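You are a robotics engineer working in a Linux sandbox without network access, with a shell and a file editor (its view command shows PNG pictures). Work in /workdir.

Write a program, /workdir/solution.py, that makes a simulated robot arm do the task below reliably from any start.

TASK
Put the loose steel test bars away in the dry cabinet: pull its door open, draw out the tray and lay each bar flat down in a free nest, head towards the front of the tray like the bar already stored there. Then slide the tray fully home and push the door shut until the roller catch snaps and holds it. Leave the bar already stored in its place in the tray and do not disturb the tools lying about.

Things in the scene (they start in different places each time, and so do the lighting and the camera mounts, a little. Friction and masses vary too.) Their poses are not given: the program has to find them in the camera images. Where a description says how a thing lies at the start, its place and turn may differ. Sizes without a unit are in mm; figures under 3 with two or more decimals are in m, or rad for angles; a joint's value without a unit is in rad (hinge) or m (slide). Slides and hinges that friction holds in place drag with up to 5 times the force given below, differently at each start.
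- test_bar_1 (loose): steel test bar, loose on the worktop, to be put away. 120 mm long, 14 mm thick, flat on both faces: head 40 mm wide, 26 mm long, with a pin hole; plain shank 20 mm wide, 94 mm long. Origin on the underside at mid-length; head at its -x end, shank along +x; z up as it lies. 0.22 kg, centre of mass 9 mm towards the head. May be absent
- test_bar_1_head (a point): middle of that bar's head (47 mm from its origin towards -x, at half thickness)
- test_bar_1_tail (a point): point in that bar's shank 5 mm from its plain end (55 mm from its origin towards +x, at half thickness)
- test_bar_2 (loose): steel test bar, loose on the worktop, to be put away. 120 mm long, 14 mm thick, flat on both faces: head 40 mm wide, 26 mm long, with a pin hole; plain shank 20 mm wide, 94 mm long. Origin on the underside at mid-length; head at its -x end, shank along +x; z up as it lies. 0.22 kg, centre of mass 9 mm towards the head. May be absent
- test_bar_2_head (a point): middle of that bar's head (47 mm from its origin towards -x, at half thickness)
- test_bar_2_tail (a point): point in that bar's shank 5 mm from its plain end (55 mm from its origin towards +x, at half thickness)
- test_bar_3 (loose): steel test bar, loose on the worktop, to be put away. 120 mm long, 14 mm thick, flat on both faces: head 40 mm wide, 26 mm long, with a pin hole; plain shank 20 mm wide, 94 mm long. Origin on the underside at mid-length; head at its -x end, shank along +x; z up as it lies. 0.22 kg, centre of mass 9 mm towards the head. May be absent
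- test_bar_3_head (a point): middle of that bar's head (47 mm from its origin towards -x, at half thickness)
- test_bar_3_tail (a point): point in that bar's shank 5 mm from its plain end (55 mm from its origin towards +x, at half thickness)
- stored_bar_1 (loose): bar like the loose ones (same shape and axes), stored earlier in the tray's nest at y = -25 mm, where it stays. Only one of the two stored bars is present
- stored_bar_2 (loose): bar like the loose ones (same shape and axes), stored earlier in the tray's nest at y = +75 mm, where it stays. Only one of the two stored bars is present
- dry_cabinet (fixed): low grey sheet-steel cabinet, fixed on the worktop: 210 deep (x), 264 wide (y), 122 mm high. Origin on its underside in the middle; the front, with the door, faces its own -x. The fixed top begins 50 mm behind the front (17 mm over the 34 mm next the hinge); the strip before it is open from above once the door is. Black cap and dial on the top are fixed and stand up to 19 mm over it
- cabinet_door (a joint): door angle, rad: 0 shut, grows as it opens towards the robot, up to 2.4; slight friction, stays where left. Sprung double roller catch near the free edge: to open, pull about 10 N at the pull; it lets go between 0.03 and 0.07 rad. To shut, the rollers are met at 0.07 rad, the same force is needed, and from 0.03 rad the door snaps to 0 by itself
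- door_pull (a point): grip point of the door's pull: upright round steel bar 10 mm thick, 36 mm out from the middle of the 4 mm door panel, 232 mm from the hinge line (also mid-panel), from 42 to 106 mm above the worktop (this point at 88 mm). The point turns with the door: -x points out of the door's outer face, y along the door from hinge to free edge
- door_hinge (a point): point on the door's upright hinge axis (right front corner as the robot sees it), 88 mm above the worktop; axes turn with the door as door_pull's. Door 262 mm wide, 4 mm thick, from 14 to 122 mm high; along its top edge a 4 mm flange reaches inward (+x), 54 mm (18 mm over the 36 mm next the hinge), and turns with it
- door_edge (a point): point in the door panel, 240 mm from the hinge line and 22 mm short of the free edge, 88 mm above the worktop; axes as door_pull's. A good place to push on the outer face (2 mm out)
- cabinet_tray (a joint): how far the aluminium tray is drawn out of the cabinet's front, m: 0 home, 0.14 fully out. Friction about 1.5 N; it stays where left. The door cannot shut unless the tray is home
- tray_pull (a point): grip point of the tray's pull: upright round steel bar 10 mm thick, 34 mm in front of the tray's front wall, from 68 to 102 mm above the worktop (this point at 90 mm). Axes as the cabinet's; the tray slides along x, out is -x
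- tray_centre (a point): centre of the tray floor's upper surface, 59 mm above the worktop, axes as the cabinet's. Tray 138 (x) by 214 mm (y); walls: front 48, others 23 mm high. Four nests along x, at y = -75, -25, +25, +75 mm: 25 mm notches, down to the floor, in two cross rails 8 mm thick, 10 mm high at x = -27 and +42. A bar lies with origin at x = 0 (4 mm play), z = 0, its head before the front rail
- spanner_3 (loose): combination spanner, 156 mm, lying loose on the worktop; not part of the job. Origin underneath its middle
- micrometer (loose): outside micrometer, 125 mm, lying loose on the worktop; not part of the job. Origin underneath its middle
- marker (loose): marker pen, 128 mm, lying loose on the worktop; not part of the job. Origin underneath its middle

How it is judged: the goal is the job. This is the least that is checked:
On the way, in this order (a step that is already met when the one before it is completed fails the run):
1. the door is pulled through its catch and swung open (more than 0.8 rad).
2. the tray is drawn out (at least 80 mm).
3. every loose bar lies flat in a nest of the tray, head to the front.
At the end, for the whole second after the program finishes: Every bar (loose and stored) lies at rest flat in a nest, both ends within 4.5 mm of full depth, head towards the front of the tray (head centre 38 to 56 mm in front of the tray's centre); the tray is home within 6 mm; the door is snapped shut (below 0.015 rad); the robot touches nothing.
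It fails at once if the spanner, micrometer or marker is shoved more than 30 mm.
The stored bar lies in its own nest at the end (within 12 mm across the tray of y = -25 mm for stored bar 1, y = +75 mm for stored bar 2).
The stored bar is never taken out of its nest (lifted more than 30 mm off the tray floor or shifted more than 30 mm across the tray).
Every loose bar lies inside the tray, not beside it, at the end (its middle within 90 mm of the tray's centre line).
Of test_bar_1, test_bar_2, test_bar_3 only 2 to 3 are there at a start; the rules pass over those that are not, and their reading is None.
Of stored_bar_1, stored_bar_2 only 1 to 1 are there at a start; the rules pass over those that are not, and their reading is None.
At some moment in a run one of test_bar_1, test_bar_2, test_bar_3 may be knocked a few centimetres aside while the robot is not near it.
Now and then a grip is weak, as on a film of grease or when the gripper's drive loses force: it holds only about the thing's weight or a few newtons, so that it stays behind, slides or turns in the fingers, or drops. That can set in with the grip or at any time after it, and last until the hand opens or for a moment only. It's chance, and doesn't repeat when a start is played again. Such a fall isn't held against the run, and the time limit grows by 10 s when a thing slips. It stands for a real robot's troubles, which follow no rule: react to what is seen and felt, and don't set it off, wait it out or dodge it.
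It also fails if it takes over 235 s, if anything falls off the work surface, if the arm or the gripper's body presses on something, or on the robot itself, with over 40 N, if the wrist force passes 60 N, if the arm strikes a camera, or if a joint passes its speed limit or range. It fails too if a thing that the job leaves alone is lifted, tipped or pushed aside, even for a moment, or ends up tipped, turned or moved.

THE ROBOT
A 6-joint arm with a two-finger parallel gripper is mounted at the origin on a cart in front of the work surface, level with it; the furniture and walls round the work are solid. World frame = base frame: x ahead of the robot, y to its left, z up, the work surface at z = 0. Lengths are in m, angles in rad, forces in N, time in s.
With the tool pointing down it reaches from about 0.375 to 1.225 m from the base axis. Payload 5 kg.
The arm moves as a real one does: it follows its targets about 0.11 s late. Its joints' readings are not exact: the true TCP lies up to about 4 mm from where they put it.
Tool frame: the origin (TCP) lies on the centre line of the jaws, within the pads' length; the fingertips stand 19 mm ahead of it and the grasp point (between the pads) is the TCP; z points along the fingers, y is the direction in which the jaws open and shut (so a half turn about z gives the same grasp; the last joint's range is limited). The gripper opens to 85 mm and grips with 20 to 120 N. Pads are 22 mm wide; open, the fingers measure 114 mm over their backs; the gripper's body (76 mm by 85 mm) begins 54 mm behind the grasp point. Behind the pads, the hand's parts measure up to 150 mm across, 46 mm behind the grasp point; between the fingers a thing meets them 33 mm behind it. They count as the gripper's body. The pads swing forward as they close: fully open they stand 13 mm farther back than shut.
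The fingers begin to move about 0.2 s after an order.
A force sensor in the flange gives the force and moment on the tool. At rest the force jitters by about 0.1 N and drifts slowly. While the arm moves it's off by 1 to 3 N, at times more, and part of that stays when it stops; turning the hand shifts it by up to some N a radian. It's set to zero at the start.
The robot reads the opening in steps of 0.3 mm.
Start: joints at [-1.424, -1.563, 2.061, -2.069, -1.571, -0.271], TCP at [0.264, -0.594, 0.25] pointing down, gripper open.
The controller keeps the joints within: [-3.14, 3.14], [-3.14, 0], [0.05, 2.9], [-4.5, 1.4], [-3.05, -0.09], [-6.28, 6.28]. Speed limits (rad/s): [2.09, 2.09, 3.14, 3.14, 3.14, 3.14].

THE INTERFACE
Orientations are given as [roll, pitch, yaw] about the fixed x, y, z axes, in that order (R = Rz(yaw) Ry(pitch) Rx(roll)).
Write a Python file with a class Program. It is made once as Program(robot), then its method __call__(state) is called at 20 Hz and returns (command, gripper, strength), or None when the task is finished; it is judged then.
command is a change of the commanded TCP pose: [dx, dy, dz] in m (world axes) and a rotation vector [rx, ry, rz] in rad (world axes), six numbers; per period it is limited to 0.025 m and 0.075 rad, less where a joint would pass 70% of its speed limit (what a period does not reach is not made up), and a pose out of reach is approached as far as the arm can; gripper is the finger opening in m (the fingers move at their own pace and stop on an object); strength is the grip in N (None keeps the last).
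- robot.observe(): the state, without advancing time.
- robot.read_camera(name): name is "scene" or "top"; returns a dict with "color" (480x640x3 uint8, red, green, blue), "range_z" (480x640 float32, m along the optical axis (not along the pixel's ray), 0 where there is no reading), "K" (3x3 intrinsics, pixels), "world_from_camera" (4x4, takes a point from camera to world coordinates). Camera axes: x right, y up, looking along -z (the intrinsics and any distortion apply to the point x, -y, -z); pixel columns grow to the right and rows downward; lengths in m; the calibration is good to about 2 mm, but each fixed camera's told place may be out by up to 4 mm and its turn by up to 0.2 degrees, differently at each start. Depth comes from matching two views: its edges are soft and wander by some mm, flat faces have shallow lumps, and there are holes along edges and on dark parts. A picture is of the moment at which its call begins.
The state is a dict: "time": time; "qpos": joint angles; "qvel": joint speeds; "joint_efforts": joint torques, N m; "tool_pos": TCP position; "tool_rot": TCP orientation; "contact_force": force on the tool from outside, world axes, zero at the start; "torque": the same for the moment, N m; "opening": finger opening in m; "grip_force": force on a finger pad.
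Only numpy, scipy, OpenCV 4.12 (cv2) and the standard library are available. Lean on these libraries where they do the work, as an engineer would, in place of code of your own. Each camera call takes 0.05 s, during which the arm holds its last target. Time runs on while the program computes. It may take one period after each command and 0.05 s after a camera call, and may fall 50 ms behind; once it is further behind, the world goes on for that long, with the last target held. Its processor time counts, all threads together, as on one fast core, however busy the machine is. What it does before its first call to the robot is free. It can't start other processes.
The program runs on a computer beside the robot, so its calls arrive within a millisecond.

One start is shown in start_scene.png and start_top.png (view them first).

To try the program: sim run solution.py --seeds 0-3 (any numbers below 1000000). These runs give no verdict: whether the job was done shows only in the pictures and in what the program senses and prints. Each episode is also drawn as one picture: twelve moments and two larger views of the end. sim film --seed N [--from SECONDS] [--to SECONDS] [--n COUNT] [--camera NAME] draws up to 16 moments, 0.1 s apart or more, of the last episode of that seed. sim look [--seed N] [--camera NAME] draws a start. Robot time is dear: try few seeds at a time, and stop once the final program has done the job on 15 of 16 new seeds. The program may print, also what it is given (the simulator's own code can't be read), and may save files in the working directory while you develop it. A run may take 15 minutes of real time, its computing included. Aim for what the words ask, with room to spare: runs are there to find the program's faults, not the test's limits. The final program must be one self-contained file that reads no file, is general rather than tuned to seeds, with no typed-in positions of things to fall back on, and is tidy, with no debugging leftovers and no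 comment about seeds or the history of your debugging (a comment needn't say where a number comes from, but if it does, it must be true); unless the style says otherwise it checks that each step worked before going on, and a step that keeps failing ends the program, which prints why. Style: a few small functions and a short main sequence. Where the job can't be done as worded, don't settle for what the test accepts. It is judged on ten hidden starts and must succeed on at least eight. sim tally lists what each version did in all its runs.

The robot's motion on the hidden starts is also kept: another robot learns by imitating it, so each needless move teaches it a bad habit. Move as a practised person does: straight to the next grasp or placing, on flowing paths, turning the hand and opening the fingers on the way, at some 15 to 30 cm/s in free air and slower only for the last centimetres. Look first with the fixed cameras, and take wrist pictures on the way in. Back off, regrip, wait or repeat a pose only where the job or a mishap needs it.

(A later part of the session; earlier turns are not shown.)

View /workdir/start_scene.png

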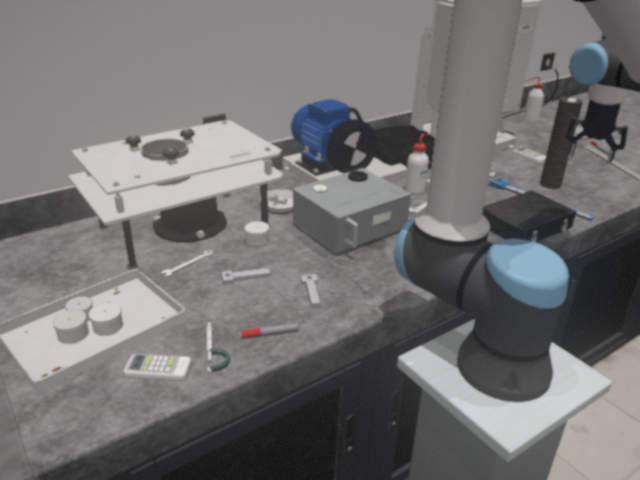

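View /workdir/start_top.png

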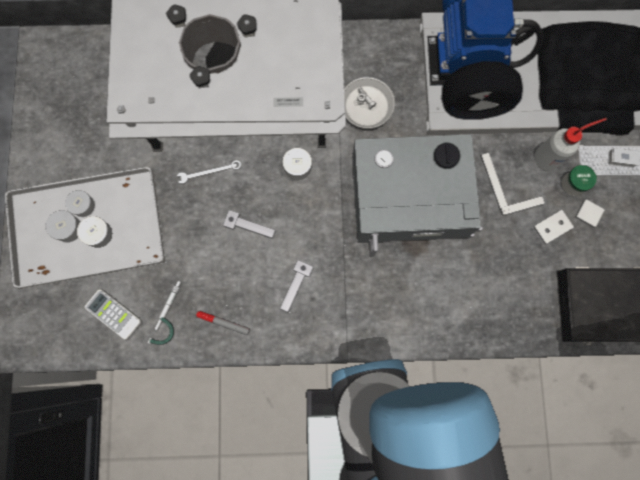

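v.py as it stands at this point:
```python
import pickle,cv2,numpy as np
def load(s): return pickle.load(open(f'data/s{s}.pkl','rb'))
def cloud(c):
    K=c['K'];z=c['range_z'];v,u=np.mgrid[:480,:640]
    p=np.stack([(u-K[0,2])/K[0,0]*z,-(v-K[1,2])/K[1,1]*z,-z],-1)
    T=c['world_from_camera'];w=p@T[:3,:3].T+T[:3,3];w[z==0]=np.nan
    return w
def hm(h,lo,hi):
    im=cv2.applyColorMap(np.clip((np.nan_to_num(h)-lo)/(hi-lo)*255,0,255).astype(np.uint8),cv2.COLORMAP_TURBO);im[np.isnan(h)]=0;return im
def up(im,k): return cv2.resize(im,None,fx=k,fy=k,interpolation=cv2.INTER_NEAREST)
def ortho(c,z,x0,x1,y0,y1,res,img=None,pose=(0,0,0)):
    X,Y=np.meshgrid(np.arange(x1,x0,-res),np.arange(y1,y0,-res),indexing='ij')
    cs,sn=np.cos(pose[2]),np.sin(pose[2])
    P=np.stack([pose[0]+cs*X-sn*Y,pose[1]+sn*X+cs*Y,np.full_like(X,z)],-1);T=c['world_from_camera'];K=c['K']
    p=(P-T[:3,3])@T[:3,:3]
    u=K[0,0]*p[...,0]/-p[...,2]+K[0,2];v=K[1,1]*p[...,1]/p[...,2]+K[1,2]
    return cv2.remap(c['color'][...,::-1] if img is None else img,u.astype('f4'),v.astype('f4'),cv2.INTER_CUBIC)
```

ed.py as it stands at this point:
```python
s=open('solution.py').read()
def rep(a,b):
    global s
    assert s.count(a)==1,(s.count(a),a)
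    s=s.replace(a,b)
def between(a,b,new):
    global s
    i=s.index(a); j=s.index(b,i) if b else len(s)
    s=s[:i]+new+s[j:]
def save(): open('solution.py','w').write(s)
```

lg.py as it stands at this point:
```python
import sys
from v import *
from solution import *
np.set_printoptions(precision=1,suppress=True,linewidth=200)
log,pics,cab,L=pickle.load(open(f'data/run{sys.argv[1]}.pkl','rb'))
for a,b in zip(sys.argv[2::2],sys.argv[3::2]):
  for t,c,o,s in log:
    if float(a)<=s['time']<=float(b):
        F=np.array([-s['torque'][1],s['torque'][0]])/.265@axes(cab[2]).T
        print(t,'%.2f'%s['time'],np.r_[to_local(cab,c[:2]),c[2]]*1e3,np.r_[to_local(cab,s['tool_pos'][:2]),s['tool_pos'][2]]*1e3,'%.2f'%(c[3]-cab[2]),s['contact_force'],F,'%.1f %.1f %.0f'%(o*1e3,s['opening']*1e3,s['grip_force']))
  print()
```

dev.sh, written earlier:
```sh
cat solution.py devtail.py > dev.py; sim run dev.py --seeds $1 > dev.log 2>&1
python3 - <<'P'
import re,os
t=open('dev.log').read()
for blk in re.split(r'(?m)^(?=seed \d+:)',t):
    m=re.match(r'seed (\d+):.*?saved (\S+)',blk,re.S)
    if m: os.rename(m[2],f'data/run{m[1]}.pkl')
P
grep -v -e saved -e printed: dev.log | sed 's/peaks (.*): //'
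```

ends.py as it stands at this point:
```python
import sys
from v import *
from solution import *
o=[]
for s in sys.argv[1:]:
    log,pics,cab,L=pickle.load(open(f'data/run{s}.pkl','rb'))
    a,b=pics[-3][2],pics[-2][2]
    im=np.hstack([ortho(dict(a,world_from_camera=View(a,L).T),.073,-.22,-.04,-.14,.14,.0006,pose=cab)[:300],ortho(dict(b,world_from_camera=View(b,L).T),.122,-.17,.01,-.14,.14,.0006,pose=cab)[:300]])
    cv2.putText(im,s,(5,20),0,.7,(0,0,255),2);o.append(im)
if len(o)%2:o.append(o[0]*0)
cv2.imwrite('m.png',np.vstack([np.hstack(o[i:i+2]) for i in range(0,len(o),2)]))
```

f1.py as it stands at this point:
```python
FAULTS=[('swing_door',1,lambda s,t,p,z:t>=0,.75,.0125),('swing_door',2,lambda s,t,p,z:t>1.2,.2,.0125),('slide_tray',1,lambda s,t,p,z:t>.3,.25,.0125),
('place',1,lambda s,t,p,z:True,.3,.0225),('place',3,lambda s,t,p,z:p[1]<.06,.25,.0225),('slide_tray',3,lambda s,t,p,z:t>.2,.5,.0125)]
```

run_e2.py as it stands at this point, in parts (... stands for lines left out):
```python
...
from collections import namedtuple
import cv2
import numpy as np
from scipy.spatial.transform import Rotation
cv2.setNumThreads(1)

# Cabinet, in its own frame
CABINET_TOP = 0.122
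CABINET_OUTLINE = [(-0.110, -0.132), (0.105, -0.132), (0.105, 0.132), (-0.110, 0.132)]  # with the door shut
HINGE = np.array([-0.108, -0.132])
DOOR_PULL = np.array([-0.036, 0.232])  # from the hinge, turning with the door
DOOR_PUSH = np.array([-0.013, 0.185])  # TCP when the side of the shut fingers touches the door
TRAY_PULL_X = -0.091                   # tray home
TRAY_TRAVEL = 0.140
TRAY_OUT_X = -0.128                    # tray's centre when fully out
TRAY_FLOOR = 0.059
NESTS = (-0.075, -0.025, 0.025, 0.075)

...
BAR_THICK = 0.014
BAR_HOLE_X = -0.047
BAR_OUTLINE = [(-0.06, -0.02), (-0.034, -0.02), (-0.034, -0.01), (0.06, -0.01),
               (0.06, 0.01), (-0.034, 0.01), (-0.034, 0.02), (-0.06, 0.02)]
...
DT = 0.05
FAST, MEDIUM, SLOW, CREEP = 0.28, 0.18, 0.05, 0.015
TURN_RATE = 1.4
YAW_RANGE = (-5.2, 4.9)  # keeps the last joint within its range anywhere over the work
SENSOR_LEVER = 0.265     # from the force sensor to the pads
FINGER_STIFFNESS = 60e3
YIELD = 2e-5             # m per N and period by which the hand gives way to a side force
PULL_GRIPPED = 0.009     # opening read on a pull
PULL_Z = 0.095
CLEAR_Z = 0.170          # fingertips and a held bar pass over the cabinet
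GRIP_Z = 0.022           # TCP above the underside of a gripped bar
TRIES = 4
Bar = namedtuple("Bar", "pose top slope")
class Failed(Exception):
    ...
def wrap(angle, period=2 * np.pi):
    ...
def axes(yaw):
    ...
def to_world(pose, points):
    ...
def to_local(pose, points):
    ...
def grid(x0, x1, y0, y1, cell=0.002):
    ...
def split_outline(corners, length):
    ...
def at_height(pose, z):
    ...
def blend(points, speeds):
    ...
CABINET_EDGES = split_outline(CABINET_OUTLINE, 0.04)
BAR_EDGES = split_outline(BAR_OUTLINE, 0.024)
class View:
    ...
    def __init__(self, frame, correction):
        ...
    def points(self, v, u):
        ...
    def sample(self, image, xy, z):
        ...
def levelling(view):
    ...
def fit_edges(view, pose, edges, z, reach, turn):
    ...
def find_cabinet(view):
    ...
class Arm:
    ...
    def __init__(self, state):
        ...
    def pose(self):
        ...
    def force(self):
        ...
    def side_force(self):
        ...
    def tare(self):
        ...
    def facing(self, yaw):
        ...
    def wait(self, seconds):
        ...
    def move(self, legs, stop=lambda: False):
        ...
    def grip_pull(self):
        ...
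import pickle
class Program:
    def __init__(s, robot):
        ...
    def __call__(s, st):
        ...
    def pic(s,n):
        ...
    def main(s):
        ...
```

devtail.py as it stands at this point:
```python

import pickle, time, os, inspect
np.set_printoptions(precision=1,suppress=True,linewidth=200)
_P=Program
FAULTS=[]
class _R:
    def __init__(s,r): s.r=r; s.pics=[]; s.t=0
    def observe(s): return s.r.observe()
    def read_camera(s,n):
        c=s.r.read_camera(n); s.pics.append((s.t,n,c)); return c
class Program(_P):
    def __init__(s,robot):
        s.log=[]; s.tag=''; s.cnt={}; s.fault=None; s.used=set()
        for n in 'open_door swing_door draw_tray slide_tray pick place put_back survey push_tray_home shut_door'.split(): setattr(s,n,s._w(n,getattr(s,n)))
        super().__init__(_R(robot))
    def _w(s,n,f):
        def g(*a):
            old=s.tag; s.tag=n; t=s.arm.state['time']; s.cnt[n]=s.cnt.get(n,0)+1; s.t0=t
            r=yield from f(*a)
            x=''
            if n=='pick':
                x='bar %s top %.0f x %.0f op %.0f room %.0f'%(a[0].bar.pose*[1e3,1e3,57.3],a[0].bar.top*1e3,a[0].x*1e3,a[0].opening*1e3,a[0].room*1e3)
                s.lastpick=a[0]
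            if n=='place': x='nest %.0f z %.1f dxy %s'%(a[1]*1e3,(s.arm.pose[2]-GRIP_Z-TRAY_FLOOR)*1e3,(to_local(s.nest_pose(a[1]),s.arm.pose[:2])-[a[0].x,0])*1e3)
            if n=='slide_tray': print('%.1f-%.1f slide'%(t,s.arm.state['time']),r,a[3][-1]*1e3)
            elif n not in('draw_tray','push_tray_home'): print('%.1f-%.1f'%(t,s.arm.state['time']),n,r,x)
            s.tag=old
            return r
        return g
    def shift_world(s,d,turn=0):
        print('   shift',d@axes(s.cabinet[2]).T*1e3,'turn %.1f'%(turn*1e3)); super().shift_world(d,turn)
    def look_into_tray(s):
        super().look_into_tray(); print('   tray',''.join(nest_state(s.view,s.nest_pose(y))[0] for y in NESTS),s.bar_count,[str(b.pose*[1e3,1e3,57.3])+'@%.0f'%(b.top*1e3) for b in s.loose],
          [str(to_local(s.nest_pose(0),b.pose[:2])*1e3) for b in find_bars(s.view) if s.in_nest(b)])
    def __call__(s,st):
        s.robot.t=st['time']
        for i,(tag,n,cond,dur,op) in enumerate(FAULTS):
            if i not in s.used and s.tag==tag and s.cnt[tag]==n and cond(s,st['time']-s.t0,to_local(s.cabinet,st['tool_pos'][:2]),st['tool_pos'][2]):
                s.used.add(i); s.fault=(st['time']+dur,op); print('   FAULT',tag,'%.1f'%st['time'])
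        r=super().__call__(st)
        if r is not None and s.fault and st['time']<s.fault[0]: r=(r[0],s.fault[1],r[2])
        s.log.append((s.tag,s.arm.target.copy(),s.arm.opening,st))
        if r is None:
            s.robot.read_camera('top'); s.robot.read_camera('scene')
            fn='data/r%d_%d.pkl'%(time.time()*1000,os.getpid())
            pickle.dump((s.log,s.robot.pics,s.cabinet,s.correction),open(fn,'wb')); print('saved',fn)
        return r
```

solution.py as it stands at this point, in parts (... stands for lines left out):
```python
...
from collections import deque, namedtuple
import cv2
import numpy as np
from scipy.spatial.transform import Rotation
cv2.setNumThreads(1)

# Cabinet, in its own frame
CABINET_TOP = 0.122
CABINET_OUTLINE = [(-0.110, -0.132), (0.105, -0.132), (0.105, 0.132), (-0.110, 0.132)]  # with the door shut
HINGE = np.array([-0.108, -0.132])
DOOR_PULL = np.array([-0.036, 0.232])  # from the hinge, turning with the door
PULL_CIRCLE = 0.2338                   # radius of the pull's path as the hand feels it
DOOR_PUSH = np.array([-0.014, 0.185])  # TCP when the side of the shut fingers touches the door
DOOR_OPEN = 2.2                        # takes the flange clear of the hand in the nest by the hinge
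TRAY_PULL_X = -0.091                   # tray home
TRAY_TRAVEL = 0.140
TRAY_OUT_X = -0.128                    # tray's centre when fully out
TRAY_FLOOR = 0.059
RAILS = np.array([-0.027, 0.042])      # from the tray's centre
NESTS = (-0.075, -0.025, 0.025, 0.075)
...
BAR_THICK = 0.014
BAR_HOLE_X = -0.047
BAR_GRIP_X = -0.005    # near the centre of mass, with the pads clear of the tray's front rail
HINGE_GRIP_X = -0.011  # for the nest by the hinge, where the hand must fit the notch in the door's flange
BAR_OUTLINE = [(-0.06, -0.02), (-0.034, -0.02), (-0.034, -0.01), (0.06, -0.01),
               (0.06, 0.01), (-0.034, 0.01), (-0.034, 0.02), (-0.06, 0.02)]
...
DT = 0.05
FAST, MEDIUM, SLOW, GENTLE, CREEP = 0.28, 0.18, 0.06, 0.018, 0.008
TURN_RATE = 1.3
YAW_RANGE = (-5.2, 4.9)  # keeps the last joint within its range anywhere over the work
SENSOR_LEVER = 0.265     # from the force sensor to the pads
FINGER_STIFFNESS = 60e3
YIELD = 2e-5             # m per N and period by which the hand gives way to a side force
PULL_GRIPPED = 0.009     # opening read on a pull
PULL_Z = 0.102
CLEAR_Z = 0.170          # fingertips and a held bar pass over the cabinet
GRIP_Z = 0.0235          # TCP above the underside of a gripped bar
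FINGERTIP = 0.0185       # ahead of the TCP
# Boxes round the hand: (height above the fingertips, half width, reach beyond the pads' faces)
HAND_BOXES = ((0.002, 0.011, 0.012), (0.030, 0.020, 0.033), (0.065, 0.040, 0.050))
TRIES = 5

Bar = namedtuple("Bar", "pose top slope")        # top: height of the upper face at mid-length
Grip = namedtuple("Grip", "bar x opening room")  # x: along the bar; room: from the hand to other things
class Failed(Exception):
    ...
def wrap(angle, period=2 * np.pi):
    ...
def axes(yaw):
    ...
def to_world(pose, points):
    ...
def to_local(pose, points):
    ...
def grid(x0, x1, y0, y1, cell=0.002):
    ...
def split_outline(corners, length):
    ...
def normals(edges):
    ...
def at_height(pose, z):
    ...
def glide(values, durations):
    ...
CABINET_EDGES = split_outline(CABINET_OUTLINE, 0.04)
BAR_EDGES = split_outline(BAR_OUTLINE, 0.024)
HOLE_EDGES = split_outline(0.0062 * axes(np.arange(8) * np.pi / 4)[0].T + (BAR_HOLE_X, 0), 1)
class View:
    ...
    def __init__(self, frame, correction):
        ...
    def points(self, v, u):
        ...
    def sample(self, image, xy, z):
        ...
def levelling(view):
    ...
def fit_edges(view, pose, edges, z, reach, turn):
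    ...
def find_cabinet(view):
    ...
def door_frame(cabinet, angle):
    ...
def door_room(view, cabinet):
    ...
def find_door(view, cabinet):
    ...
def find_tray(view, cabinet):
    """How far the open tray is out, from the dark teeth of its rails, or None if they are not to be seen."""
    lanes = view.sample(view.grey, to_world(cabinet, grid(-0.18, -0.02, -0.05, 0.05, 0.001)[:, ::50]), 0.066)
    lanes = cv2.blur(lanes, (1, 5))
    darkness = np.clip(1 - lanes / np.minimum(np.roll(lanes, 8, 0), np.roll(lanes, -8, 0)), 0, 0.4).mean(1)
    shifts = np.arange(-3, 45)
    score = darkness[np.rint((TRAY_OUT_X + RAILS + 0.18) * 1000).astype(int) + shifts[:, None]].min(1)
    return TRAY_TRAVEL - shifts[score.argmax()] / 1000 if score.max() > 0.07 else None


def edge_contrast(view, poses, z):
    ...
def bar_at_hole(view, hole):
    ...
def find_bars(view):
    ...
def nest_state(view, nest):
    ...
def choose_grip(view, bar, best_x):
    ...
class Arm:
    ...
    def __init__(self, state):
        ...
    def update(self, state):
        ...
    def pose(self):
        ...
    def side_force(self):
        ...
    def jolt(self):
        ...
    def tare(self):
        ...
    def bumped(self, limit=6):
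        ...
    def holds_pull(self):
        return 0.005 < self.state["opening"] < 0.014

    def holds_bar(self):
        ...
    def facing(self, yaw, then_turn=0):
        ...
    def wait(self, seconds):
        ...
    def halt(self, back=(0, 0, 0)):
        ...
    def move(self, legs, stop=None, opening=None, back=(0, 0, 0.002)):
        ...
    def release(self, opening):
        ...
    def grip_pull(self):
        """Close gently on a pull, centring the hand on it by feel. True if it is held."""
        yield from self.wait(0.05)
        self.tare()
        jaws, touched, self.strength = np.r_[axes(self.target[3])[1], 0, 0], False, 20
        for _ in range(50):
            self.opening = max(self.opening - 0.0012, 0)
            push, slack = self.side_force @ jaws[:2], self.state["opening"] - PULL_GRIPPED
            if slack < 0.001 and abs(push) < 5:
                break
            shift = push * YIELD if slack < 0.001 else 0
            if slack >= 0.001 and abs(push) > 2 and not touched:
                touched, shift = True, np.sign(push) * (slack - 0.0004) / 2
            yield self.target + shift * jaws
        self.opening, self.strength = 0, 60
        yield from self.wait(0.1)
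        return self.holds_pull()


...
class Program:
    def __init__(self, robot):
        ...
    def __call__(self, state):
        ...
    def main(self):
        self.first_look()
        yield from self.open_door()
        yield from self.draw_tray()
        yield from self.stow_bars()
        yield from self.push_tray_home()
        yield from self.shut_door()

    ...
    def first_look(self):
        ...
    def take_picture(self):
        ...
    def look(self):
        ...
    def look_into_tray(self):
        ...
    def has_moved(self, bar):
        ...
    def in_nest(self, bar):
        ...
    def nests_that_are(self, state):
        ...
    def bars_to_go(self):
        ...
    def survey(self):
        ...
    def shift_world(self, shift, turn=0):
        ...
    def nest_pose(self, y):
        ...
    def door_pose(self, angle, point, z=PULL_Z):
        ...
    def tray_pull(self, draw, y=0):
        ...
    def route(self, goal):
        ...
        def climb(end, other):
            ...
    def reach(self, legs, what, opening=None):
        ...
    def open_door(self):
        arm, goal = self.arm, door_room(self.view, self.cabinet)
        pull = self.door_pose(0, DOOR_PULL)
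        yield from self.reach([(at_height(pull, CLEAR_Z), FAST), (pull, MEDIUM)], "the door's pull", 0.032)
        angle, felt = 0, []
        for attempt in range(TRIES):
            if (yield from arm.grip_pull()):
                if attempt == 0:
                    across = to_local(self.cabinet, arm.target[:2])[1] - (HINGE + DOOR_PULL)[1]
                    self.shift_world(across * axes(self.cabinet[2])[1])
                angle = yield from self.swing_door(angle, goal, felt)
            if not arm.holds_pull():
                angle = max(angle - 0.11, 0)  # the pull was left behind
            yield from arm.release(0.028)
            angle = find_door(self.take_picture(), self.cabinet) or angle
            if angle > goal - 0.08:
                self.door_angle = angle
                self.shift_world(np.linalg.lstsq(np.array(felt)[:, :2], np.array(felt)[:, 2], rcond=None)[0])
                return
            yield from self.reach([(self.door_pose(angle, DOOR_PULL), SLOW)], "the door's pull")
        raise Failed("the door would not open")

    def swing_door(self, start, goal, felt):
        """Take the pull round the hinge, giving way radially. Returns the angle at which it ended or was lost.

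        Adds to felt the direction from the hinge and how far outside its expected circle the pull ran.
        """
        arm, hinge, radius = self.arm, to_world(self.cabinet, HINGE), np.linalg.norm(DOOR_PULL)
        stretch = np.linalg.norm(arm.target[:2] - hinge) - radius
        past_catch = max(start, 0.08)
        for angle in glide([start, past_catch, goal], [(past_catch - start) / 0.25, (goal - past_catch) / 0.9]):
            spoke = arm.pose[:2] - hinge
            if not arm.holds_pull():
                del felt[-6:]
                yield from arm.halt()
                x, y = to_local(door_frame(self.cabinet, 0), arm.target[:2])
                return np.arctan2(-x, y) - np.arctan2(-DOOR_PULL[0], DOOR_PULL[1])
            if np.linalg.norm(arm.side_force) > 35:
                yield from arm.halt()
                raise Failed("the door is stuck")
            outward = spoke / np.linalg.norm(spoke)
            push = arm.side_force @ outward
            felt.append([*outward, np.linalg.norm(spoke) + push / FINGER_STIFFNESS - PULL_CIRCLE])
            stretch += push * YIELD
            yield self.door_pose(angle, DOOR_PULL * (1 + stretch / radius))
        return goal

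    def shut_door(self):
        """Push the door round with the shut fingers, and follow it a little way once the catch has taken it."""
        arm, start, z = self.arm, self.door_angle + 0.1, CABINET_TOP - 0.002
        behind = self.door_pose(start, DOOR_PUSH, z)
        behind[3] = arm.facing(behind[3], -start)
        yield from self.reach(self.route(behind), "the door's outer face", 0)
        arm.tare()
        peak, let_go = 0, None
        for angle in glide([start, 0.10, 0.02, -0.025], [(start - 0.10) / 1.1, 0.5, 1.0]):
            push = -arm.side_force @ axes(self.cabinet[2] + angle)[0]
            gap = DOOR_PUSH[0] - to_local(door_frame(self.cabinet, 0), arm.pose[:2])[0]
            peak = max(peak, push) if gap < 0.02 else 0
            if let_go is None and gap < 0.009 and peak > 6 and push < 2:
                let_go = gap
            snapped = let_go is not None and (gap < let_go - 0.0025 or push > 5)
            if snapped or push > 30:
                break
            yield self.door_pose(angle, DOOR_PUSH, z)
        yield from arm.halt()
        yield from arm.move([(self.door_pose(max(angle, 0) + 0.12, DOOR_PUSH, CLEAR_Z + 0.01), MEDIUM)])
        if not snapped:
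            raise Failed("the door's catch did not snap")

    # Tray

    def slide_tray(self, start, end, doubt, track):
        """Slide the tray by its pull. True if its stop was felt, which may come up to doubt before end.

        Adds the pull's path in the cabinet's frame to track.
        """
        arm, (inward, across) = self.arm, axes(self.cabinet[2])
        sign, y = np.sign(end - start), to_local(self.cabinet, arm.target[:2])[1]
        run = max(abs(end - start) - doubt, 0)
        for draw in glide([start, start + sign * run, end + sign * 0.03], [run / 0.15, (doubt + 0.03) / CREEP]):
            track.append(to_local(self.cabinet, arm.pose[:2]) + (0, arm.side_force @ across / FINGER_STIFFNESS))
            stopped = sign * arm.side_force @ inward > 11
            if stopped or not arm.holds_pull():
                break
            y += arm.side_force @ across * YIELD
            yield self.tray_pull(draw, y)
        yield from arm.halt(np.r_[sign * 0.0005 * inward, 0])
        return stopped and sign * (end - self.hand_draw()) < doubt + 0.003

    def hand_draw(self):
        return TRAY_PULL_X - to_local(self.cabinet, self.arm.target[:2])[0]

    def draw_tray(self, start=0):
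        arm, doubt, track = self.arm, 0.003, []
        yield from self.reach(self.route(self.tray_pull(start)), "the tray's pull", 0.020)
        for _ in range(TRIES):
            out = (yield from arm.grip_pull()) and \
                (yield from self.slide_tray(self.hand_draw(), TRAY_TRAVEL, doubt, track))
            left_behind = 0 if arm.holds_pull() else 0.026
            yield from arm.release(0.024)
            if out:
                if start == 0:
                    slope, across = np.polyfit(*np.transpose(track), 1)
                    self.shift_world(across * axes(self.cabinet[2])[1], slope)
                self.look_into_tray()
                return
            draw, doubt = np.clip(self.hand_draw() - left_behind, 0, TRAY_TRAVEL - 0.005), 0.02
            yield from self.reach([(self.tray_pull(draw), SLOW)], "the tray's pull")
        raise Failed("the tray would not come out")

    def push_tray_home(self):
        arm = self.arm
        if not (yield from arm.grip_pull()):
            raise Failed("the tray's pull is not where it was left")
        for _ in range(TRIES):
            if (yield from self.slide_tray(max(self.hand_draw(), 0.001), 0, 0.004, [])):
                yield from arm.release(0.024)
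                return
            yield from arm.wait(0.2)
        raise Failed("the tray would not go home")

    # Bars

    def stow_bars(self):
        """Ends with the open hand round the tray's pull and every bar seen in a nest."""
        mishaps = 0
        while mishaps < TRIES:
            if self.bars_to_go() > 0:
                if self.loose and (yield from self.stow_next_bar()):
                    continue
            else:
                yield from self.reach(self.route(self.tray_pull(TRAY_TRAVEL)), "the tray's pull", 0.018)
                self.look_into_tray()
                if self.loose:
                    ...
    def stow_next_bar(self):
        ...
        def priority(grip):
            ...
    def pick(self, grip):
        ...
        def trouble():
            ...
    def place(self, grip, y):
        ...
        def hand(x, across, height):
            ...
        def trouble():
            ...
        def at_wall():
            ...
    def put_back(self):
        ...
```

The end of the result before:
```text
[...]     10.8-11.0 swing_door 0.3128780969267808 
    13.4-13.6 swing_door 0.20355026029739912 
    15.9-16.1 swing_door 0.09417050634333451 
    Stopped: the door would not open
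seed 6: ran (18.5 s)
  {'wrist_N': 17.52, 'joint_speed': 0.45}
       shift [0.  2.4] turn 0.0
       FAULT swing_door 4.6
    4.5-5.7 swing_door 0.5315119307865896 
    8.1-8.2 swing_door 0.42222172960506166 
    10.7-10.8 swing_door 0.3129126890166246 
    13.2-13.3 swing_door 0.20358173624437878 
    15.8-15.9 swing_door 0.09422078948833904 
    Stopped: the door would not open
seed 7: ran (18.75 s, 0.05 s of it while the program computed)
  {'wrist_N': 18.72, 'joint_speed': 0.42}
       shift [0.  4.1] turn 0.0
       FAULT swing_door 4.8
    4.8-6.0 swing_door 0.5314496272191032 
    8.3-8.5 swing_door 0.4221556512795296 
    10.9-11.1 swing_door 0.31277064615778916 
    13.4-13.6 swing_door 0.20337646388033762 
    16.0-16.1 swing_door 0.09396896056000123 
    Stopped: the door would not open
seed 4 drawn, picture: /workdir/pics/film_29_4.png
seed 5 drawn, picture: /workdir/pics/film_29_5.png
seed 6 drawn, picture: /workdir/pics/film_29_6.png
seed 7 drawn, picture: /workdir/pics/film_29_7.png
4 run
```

```bash
cd /workdir; python3 - <<'E'
from v import *
from solution import *
np.set_printoptions(precision=1,suppress=True,linewidth=220)
for s in range(4):
    log,pics,cab,L=pickle.load(open(f'data/run{s}.pkl','rb'))
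    hinge=to_world(cab,HINGE);R=[]
    for t,c,o,st in log:
        if t=='swing_door':
            F=np.array([-st['torque'][1],st['torque'][0]])/.265
            p=st['tool_pos'][:2]-hinge;u=p/np.linalg.norm(p)
            R.append((*(axes(cab[2])@u),np.linalg.norm(p)*1e3+F@u/60))
    R=np.array(R);out=[]
    for segs in ([R],[R[8:]],[R[:24],R[30:]],[R[:34],R[40:]]):
        D=np.vstack([r-r.mean(0) for r in segs]);out.append(np.linalg.lstsq(D[:,:2],D[:,2],rcond=None)[0])
    x=[(to_local(cab,st['tool_pos'][:2])[0]*1e3,-st['torque'][1]/.265) for t,c,o,st in log if t=='shut_door']
    print(s,out,np.array(sorted(x)[-9:]).T)
E
python3 - <<'E'
from ed import *
rep("PULL_CIRCLE = 0.2338                   # radius of the pull's path as the hand feels it\n","")
rep('''return 0.005 < self.state["opening"] < 0.014''','''return 0.005 < self.state["opening"] < 0.014 and self.state["grip_force"] > 0.3''')
between("    def swing_door","    def shut_door",'''    def swing_door(self, start, goal, felt):
        """Take the pull round the hinge, giving way radially. Returns the angle at which it ended or was lost.

        Adds to felt how the pull's distance from the supposed hinge changed with the direction from it.
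        """
        arm, hinge, radius = self.arm, to_world(self.cabinet, HINGE), np.linalg.norm(DOOR_PULL)
        stretch, arc = np.linalg.norm(arm.target[:2] - hinge) - radius, []
        past_catch = max(start, 0.08)
        for angle in glide([start, past_catch, goal], [(past_catch - start) / 0.25, (goal - past_catch) / 0.9]):
            if not arm.holds_pull():
                yield from arm.halt()
                x, y = to_local(door_frame(self.cabinet, 0), arm.target[:2])
                angle, arc = np.arctan2(-x, y) - np.arctan2(-DOOR_PULL[0], DOOR_PULL[1]), arc[:-6]
                break
            if np.linalg.norm(arm.side_force) > 35:
                yield from arm.halt()
                raise Failed("the door is stuck")
            distance = np.linalg.norm(arm.pose[:2] - hinge)
            outward = (arm.pose[:2] - hinge) / distance
            push = arm.side_force @ outward
            arc.append([*outward, distance + push / FINGER_STIFFNESS])
            stretch += push * YIELD
            yield self.door_pose(angle, DOOR_PULL * (1 + stretch / radius))
        if len(arc) > 12:
            felt.extend(arc - np.mean(arc, axis=0))
        return angle

''')
rep('''    lanes = view.sample(view.grey, to_world(cabinet, grid(-0.18, -0.02, -0.05, 0.05, 0.001)[:, ::50]), 0.066)
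    lanes = cv2.blur(lanes, (1, 5))
    darkness = np.clip(1 - lanes / np.minimum(np.roll(lanes, 8, 0), np.roll(lanes, -8, 0)), 0, 0.4).mean(1)
''','''    lanes = to_world(cabinet, grid(-0.18, -0.02, -0.05, 0.05, 0.001)[:, ::50])
    grey, heights = (cv2.blur(view.sample(image, lanes, 0.066), (1, 5)) for image in (view.grey, view.height))
    darkness = np.clip(1 - grey / np.minimum(np.roll(grey, 8, 0), np.roll(grey, -8, 0)), 0, 0.4)
    darkness = np.mean(darkness * (heights < 0.08), axis=1)
''')
rep("TRAY_TRAVEL - 0.005), 0.02\n","TRAY_TRAVEL - 0.005), 0.024\n")
rep('''        if not (yield from arm.grip_pull()):
            raise Failed("the tray's pull is not where it was left")
        for _ in range(TRIES):
            if (yield from self.slide_tray(max(self.hand_draw(), 0.001), 0, 0.004, [])):
                yield from arm.release(0.024)
                return
            yield from arm.wait(0.2)
''','''        for _ in range(TRIES):
            home = (yield from arm.grip_pull()) and \\
                (yield from self.slide_tray(max(self.hand_draw(), 0.001), 0, 0.004, []))
            yield from arm.release(0.024)
            if home:
                return
''')
save()
E
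cat > f1.py <<'E'
FAULTS=[('swing_door',1,lambda s,t,p,z:t>=0,.3,.0125),('swing_door',2,lambda s,t,p,z:t>1.2,.2,.0125),('slide_tray',1,lambda s,t,p,z:t>.3,.25,.0125),
('place',1,lambda s,t,p,z:True,.3,.0225),('place',3,lambda s,t,p,z:p[1]<.09,.25,.0225),('slide_tray',3,lambda s,t,p,z:t>.2,.5,.0125)]
E
bash dev.sh 4-5 f1.py;  python3 ends.py 4 5
```

```text
0 [array([-1.3,  0.9]), array([-1.2,  0.9]), array([-1.3,  0.8]), array([-1.3,  0.2])] [[-91.6 -91.6 -91.5 -91.5 -91.5 -91.5 -91.4 -91.4 -91.4]
 [  0.9   0.7   0.7   0.7   0.7   0.8   0.6   0.6   0.6]]
1 [array([-0.5,  0.8]), array([-0.2,  0.7]), array([-0.7,  0.5]), array([-0.5,  0.2])] [[-91.8 -91.8 -91.7 -91.7 -91.6 -91.6 -91.6 -91.6 -91.5]
 [ -0.3  -0.3  -0.3  -0.3  -0.2  -0.3  -0.3  -0.3  -0.3]]
2 [array([-0.8,  0.9]), array([-0.6,  0.9]), array([-0.8,  0.8]), array([-0.7,  0.2])] [[-91.6 -91.6 -91.6 -91.6 -91.5 -91.5 -91.4 -91.4 -91.4]
 [ -0.1   0.2  -0.   -0.   -0.1   0.1  -0.   -0.   -0.1]]
3 [array([-1.1,  0.7]), array([-0.9,  0.7]), array([-1.4,  0.4]), array([-1.1,  0.1])] [[-91.8 -91.7 -91.7 -91.7 -91.7 -91.7 -91.6 -91.6 -91.6]
 [ -0.1  -0.1  -0.1   0.   -0.1  -0.   -0.1  -0.1  -0.1]]
seed 4: ran (27.0 s)
  {'wrist_N': 17.76, 'joint_speed': 0.5}
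       shift [0. 2.] turn 0.0
       FAULT swing_door 4.8
    4.7-5.0 swing_door 0.011768390702951131 
       FAULT swing_door 8.2
    7.0-8.4 swing_door 0.846661182234601 
    10.6-12.5 swing_door 2.2 
       shift [3.2 1.6] turn 0.0
    0.0-12.8 open_door None 
       FAULT slide_tray 16.5
    16.2-16.8 slide False [-131.5   -1. ]
    20.9-21.0 slide False [-91.4  -0. ]
    22.8-22.9 slide False [-91.3   0. ]
    24.6-24.8 slide False [-91.2  -0. ]
    Stopped: the tray would not come out
seed 5: ran (27.05 s)
  {'wrist_N': 18.14, 'joint_speed': 0.5}
       shift [0.  2.9] turn 0.0
       FAULT swing_door 4.8
    4.8-5.1 swing_door 0.011813497888793462 
       FAULT swing_door 8.2
    7.0-8.6 swing_door 0.8914671197435137 
    10.7-12.5 swing_door 2.2 
       shift [-1.1  1.1] turn 0.0
    0.0-12.8 open_door None 
       FAULT slide_tray 16.5
    16.2-16.8 slide False [-131.6   -0.9]
    18.9-19.0 slide False [-105.2   -0. ]
    20.9-21.1 slide False [-91.4  -6.8]
    22.9-23.1 slide False [-91.2  -0. ]
    Stopped: the tray would not come out
seed 4 drawn, picture: /workdir/pics/film_31_4.png
seed 5 drawn, picture: /workdir/pics/film_31_5.png
2 run
```

```bash
cd /workdir; python3 lg.py 5 16.3 17.2 18.4 19.3 20.4 21.2| cut -c1-150
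```

```text
slide_tray 16.30 [-94.2  -0.9 102. ] [-91.   -0.9 102.2] 3.14 [ 6.2 -4.4  3. ] [ 1.7 -0.4] 0.0 7.6 61
slide_tray 16.35 [-98.   -0.9 102. ] [-91.3  -0.9 102.2] 3.14 [10.1 -4.8 -1.8] [ 5.9 -0.1] 0.0 7.6 60
slide_tray 16.40 [-103.3   -0.9  102. ] [-92.4  -0.9 102.2] 3.14 [10.8 -5.  -2.2] [6.3 0.1] 0.0 7.6 60
slide_tray 16.45 [-109.9   -0.8  102. ] [-94.7  -0.9 102.2] 3.14 [12.1 -4.4 -2.5] [ 6.7 -0. ] 0.0 7.6 60
slide_tray 16.50 [-117.2   -0.8  102. ] [-98.5  -0.9 102.2] 3.14 [11.9 -4.5 -3.4] [ 6.8 -0.2] 0.0 7.6 60
slide_tray 16.55 [-124.7   -0.8  102. ] [-103.6   -0.9  102.1] 3.14 [11.  -5.6 -4.8] [ 6.6 -0.6] 0.0 7.6 60
slide_tray 16.60 [-132.2   -0.8  102. ] [-109.8   -0.9  102.1] 3.14 [11.4 -5.3 -5.4] [ 6.5 -1.1] 0.0 7.6 60
slide_tray 16.65 [-139.7   -0.8  102. ] [-116.8   -0.9  102.1] 3.14 [ 9.7 -6.2 -3.5] [ 6.2 -1.7] 0.0 7.6 60
slide_tray 16.70 [-147.2   -0.9  102. ] [-124.    -1.   102.1] 3.14 [10.4 -7.2 -4.2] [ 6.1 -2.2] 0.0 7.6 60
slide_tray 16.75 [-131.1   -0.9  102. ] [-131.6   -0.9  102. ] 3.14 [ 5.2 -4.9  1. ] [ 1.4 -1.1] 0.0 12.0 0
draw_tray 16.80 [-131.1   -0.9  102. ] [-138.3   -0.8  101.9] 3.14 [-1.  -4.   1.1] [-1.4 -1. ] 24.0 12.5 0
draw_tray 16.85 [-131.1   -0.9  102. ] [-138.    -0.5  101.7] 3.14 [ 3.9 -4.6 -0.9] [ 0.5 -1. ] 24.0 12.5 0
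draw_tray 16.90 [-131.1   -0.9  102. ] [-134.5   -0.8  102. ] 3.14 [ 6.3 -5.1  0.1] [ 1.8 -1. ] 24.0 12.5 0
draw_tray 16.95 [-131.1   -0.9  102. ] [-132.4   -1.   102.2] 3.14 [ 5.7 -5.   0.3] [ 1.6 -1. ] 24.0 12.5 0
draw_tray 17.00 [-131.1   -0.9  102. ] [-131.6   -1.   102.2] 3.14 [ 0.8 -3.4 13.1] [-3.6 -0.3] 24.0 7.6 64
draw_tray 17.05 [-131.1   -0.9  102. ] [-131.3   -0.9  102.1] 3.14 [ 5.2 -4.9  0.1] [ 1.2 -1. ] 24.0 13.6 0
draw_tray 17.10 [-131.1   -0.9  102. ] [-131.2   -0.9  102.1] 3.14 [ 4.9 -5.   0.1] [ 1.2 -1. ] 24.0 20.9 0
draw_tray 17.15 [-131.    -0.9  102. ] [-131.1   -0.9  102. ] 3.14 [ 5.4 -5.1  0.1] [ 1.2 -1. ] 24.0 23.9 0
draw_tray 17.20 [-130.7   -0.9  102. ] [-131.1   -0.9  102. ] 3.14 [ 4.7 -4.9  0.1] [ 1.2 -1. ] 24.0 23.9 0

draw_tray 18.40 [-105.1    0.   102. ] [-105.2   -0.   101.9] 3.14 [ 4.  -5.5  0. ] [ 0.2 -1.9] 13.2 19.3 0
draw_tray 18.45 [-105.1    0.   102. ] [-105.2   -0.   101.9] 3.14 [ 3.9 -5.4  0. ] [ 0.3 -1.9] 12.0 18.0 0
draw_tray 18.50 [-105.1    0.   102. ] [-105.2   -0.   102. ] 3.14 [ 4.2 -5.5  0.1] [ 0.3 -1.9] 10.8 16.9 0
draw_tray 18.55 [-105.1    0.   102. ] [-105.2   -0.   101.9] 3.14 [ 4.4 -5.2 -0.2] [ 0.3 -1.8] 9.6 15.8 0
draw_tray 18.60 [-105.1    0.   102. ] [-105.2   -0.   101.9] 3.14 [ 4.5 -5.5  0. ] [ 0.3 -1.8] 8.4 14.4 0
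draw_tray 18.65 [-105.1    0.   102. ] [-105.2   -0.   101.9] 3.14 [ 4.4 -5.7  0.2] [ 0.3 -1.8] 7.2 13.3 0
draw_tray 18.70 [-105.1    0.   102. ] [-105.2   -0.   102. ] 3.14 [ 4.3 -5.1  0. ] [ 0.4 -1.8] 6.0 12.0 0
draw_tray 18.75 [-105.1    0.   102. ] [-105.2   -0.   101.9] 3.14 [ 4.3 -5.5 -0.4] [ 0.4 -1.8] 4.8 10.9 0
draw_tray 18.80 [-105.1    0.   102. ] [-105.2   -0.   102. ] 3.14 [ 3.8 -5.4 -0.1] [ 0.4 -1.8] 0.0 9.5 0
draw_tray 18.85 [-105.1    0.   102. ] [-105.2   -0.   102. ] 3.14 [ 4.2 -5.3  0. ] [ 0.4 -1.8] 0.0 8.4 0
slide_tray 18.90 [-105.3   -0.   102. ] [-105.2   -0.   101.9] 3.14 [ 4.4 -5.4 -0.2] [ 0.4 -1.7] 0.0 7.3 0
slide_tray 18.95 [-104.7   -0.   102. ] [-105.2   -0.   102. ] 3.14 [ 4.3 -5.1 -0.2] [ 0.6 -1.6] 0.0 6.0 0
draw_tray 19.00 [-104.7   -0.   102. ] [-105.2   -0.   102. ] 3.14 [ 4.8 -5.1 -0.1] [ 1.  -1.2] 24.0 4.9 0
draw_tray 19.05 [-104.7   -0.   102. ] [-105.1   -0.   101.9] 3.14 [ 2.2 -5.3 -0.2] [-1.7 -1.9] 24.0 0.5 1
draw_tray 19.10 [-104.7   -0.   102. ] [-105.1   -0.   101.8] 3.14 [ 1.2 -5.2  2. ] [-2.9 -1.8] 24.0 0.0 2
draw_tray 19.15 [-104.7   -0.   102. ] [-105.    -0.   101.8] 3.14 [ 1.1 -4.9  2. ] [-2.8 -1.7] 24.0 0.0 2
draw_tray 19.20 [-104.7   -0.   102. ] [-105.    -0.   101.8] 3.14 [ 1.1 -5.1  2.2] [-2.8 -1.7] 24.0 0.0 2
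draw_tray 19.25 [-104.7   -0.   102. ] [-105.     0.   101.8] 3.14 [ 2.7 -3.3 -0. ] [-1.4  0.4] 24.0 6.0 1
draw_tray 19.30 [-104.7   -0.   102. ] [-105.     0.1  101.8] 3.14 [ 3.  -2.7 -0.1] [-1.2  0.9] 24.0 13.3 1

draw_tray 20.40 [-91.   -6.7 102. ] [-91.4  -2.4 101.8] 3.14 [ 3.5 -2.3  0.1] [-1.6  1.2] 14.4 20.4 1
draw_tray 20.45 [-91.   -6.7 102. ] [-91.3  -4.5 101.8] 3.14 [ 2.8 -2.3  0.1] [-1.6  1.2] 13.2 19.3 1
draw_tray 20.50 [-91.   -6.7 102. ] [-91.3  -5.7 101.8] 3.14 [ 3.4 -2.3  0. ] [-1.5  1.2] 12.0 18.0 1
draw_tray 20.55 [-91.   -6.7 102. ] [-91.3  -6.3 101.8] 3.14 [ 2.8 -2.   0.5] [-1.8  1.3] 10.8 16.9 1
draw_tray 20.60 [-91.   -6.7 102. ] [-91.3  -6.6 101.8] 3.14 [ 2.4 -5.6  0.1] [-2.1 -2.5] 9.6 15.8 2
draw_tray 20.65 [-91.   -6.7 102. ] [-91.3  -6.7 101.8] 3.14 [ 2.4 -6.7  0.3] [-2.3 -3.4] 8.4 14.4 2
draw_tray 20.70 [-91.   -6.7 102. ] [-91.3  -6.8 101.8] 3.14 [ 2.4 -6.5  0.1] [-2.3 -3.3] 7.2 13.3 2
draw_tray 20.75 [-91.   -6.7 102. ] [-91.3  -6.8 101.8] 3.14 [ 2.3 -6.6  0.1] [-2.2 -3.2] 6.0 12.0 2
draw_tray 20.80 [-91.   -6.7 102. ] [-91.3  -6.8 101.8] 3.14 [ 2.2 -6.1  0.3] [-2.2 -3.1] 4.8 10.9 2
draw_tray 20.85 [-91.   -6.7 102. ] [-91.3  -6.8 101.8] 3.14 [ 2.4 -6.2  0.4] [-2.1 -3. ] 0.0 9.8 2
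draw_tray 20.90 [-91.   -6.7 102. ] [-91.3  -6.8 101.8] 3.14 [ 2.3 -6.  -0. ] [-2.1 -2.8] 0.0 8.4 2
slide_tray 20.95 [-91.2  -6.8 102. ] [-91.3  -6.8 101.8] 3.14 [ 2.5 -5.9  0.2] [-2.  -2.7] 0.0 7.3 2
slide_tray 21.00 [-92.1  -6.9 102. ] [-91.3  -6.8 101.8] 3.14 [ 2.8 -5.7 -0.1] [-1.7 -2.5] 0.0 6.0 1
slide_tray 21.05 [-90.9  -6.8 101.8] [-91.4  -6.8 101.8] 3.14 [ 4.7 -5.1 -0.1] [ 0.4 -1.6] 0.0 4.9 0
draw_tray 21.10 [-90.9  -6.8 101.8] [-91.5  -6.8 101.9] 3.14 [ 5.4 -4.5  0.7] [ 1.2 -1. ] 24.0 0.5 0
draw_tray 21.15 [-90.9  -6.8 101.8] [-91.4  -6.8 101.9] 3.14 [ 5.7 -4.9  0.6] [ 1.2 -1. ] 24.0 0.0 0
draw_tray 21.20 [-90.9  -6.8 101.8] [-91.2  -6.7 101.8] 3.14 [ 2.2 -4.3  4. ] [-2.7 -0.7] 24.0 0.0 2
```

```bash
cd /workdir; python3 - <<'E'
from ed import *
rep("np.array([-0.014, 0.185])","np.array([-0.013, 0.185])")
rep('''return 0.005 < self.state["opening"] < 0.014 and self.state["grip_force"] > 0.3''','''return 0.006 < self.state["opening"] < 0.014''')
rep('''        yield from self.wait(0.1)
        return self.holds_pull()''','''        for _ in range(8):
            yield self.target
            if self.state["grip_force"] > 15 or not self.holds_pull():
                break
        return self.holds_pull()''')
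rep("PULL_Z = 0.102\n","PULL_LOST = 0.018        # how far the hand has run past a pull when the fingers close on nothing\nPULL_Z = 0.102\n")
rep("angle = max(angle - 0.11, 0)  # the pull was left behind","angle = max(angle - PULL_LOST / DOOR_PULL[1], 0)")
between("    def slide_tray","    # Bars",'''    def hand_draw(self):
        return TRAY_PULL_X - to_local(self.cabinet, self.arm.target[:2])[0]

    def slide_tray(self, sign, end, doubt, track):
        """Slide the held tray out (+1) or in (-1). True if its stop was felt, which may be doubt before end."""
        arm, (inward, across) = self.arm, axes(self.cabinet[2])
        start, y = self.hand_draw(), to_local(self.cabinet, arm.target[:2])[1]
        run = max(sign * (end - start) - doubt, 0)
        for draw in glide([start, start + sign * run, end + sign * 0.025], [run / 0.15, (doubt + 0.025) / CREEP]):
            track.append(to_local(self.cabinet, arm.pose[:2]) + (0, arm.side_force @ across / FINGER_STIFFNESS))
            stopped = sign * arm.side_force @ inward > 11
            if stopped or not arm.holds_pull():
                break
            y += arm.side_force @ across * YIELD
            yield self.tray_pull(draw, y)
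        yield from arm.halt(np.r_[sign * 0.0005 * inward, 0])
        return stopped and sign * (end - self.hand_draw()) < doubt + 0.002

    def move_tray(self, end, doubt):
        """Grip the pull, slide the tray to its stop and let go. Returns the pull's path in the cabinet's frame."""
        arm, sign, track = self.arm, 1 if end else -1, []
        for _ in range(TRIES):
            there = (yield from arm.grip_pull()) and (yield from self.slide_tray(sign, end, doubt, track))
            draw = self.hand_draw() - (0 if arm.holds_pull() else sign * PULL_LOST)
            yield from arm.release(0.024)
            if there:
                return np.array(track)
            doubt = 0.013
            yield from self.reach([(self.tray_pull(np.clip(draw, 0, TRAY_TRAVEL)), SLOW)], "the tray's pull")
        raise Failed("the tray would not " + ("come out" if end else "go home"))

    def draw_tray(self, start=0):
        yield from self.reach(self.route(self.tray_pull(start)), "the tray's pull", 0.020)
        track = yield from self.move_tray(TRAY_TRAVEL, 0.005 if start else 0.003)
        if not start:
            slope, across = np.polyfit(*track.T, 1)
            self.shift_world(across * axes(self.cabinet[2])[1], slope)
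        self.look_into_tray()

''')
rep("yield from self.push_tray_home()","yield from self.move_tray(0, doubt=0.005)")
save()
E
sed -i 's/push_tray_home/move_tray/g' devtail.py
cat > f1.py <<'E'
FAULTS=[('swing_door',1,lambda s,t,p,z:t>=0,.35,.0125),('swing_door',2,lambda s,t,p,z:t>1.2,.09,.0125),('slide_tray',1,lambda s,t,p,z:t>.3,.14,.0125),
('place',1,lambda s,t,p,z:True,.2,.0225),('place',3,lambda s,t,p,z:p[1]<.11,.2,.0225),('slide_tray',3,lambda s,t,p,z:t>.3,.14,.0125)]
E
bash dev.sh 4-5 f1.py;  python3 ends.py 4 5
```

```text
seed 4: stopped at 69.30 s: the program stopped with an error, or used up its computing time (69.3 s)
  {'wrist_N': 21.71, 'joint_speed': 0.5}
    Traceback (most recent call last):
      File "/workdir/dev.py", line 804, in __call__
        r=super().__call__(st)
      File "/workdir/dev.py", line 417, in __call__
        target = next(self.job)
      File "/workdir/dev.py", line 433, in main
        yield from self.move_tray(0, doubt=0.005)
                   ~~~~~~~~~~~~~~^^^^^^^^^^^^^^^^
    TypeError: Program._w.<locals>.g() got an unexpected keyword argument 'doubt'
       shift [0. 2.] turn 0.0
       FAULT swing_door 4.7
    4.7-5.4 swing_door 0.17717384846379677 
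       FAULT swing_door 11.2
    10.0-11.7 swing_door 1.1052057748513082 
    14.5-16.3 swing_door 2.2 
       shift [2.9 1.3] turn 0.0
    0.0-16.6 open_door None 
       FAULT slide_tray 20.2
    19.9-20.7 slide False [-169.1   -0.8]
    24.9-27.1 slide True [-228.8   -1.4]
       shift [ 0.  -0.2] turn 5.2
       tray eeef 2 ['[539.4 241.2 151.1]@14', '[419.9 352.6 157.8]@14'] ['[-3.9 77.3]']
    27.4-30.4 pick True bar [539.4 241.2 151.1] top 14 x -9 op 36 room 6
       FAULT place 30.5
    30.4-31.0 place False nest -25 z -11.0 dxy [-25.4 296.2]
       tray hhef 2 ['[538.4 240.7 151.2]@14', '[419.8 352.6 157.8]@14'] ['[-3.9 77.3]']
    31.1-33.0 survey None 
    33.0-35.6 pick True bar [538.4 240.7 151.2] top 14 x -5 op 36 room 6
    35.6-41.0 place True nest -25 z 1.4 dxy [-4.6  2. ]
    41.0-44.5 pick True bar [419.9 352.5 158. ] top 14 x -5 op 36 room 6
       FAULT place 46.9
    44.5-47.4 place False nest 25 z 82.3 dxy [-3.6  8.3]
       tray efaf 2 ['[552.   -0.7   5. ]@79'] ['[-3.4 73.5]', '[ -1.7 -23.6]']
    47.5-49.4 survey None 
    49.4-52.1 pick True bar [552.   -0.7   5. ] top 79 x -11 op 36 room 5
    52.1-52.5 place False nest -75 z 14.2 dxy [  2.1 110.2]
    52.6-57.1 put_back None 
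       tray hhef 2 ['[420.  353.6 155.8]@14'] ['[-3.3 77.1]']
    57.1-59.4 survey None 
    59.4-62.2 pick True bar [420.  353.6 155.8] top 14 x -5 op 36 room 6
    62.2-67.6 place True nest 25 z 1.4 dxy [-4.7  0. ]
       tray efff 2 [] ['[-3.7 77. ]']
seed 5: stopped at 51.40 s: the program stopped with an error, or used up its computing time (51.4 s)
  {'wrist_N': 29.02, 'joint_speed': 0.55}
    Traceback (most recent call last):
      File "/workdir/dev.py", line 804, in __call__
        r=super().__call__(st)
      File "/workdir/dev.py", line 417, in __call__
        target = next(self.job)
      File "/workdir/dev.py", line 433, in main
        yield from self.move_tray(0, doubt=0.005)
                   ~~~~~~~~~~~~~~^^^^^^^^^^^^^^^^
    TypeError: Program._w.<locals>.g() got an unexpected keyword argument 'doubt'
       shift [0.  2.9] turn 0.0
       FAULT swing_door 4.8
    4.7-5.5 swing_door 0.17718320655073208 
       FAULT swing_door 11.3
    10.1-11.8 swing_door 1.0604096021638991 
    14.3-16.1 swing_door 2.2 
       shift [-1.3  1. ] turn 0.0
    0.0-16.4 open_door None 
       FAULT slide_tray 20.0
    19.7-20.5 slide False [-161.7   -0.9]
    24.6-26.9 slide True [-228.7   -1.3]
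       shift [ 0.  -0.6] turn 2.7
       tray eeef 2 ['[ 539.4  324.7 -144.2]@14', '[489.5 395.5  63.1]@14'] ['[-3.7 74.4]']
    27.3-31.1 pick True bar [ 539.4  324.7 -144.2] top 14 x -5 op 36 room 6
       FAULT place 31.1
    31.1-31.6 place False nest -25 z -11.6 dxy [-18.5 359. ]
       tray hhef 2 ['[ 538.9  324.2 -144.3]@14', '[489.5 395.5  63.2]@14'] []
    31.8-33.9 survey None 
    33.9-36.6 pick True bar [ 538.9  324.2 -144.3] top 14 x -5 op 36 room 6
    36.6-41.7 place True nest -25 z 1.4 dxy [-4.   1.9]
    41.7-45.2 pick True bar [489.5 395.4  63.1] top 14 x -5 op 36 room 6
       FAULT place 47.0
    45.2-47.5 place False nest 25 z 55.6 dxy [0.  0.3]
       tray efff 2 [] ['[-3.6 74.6]', '[ 0.6 25.2]', '[  2.6 -29. ]']
    47.6-49.5 survey None 
       tray efff 2 [] ['[-3.9 74.6]']
seed 4 drawn, picture: /workdir/pics/film_33_4.png
seed 5 drawn, picture: /workdir/pics/film_33_5.png
2 run
```

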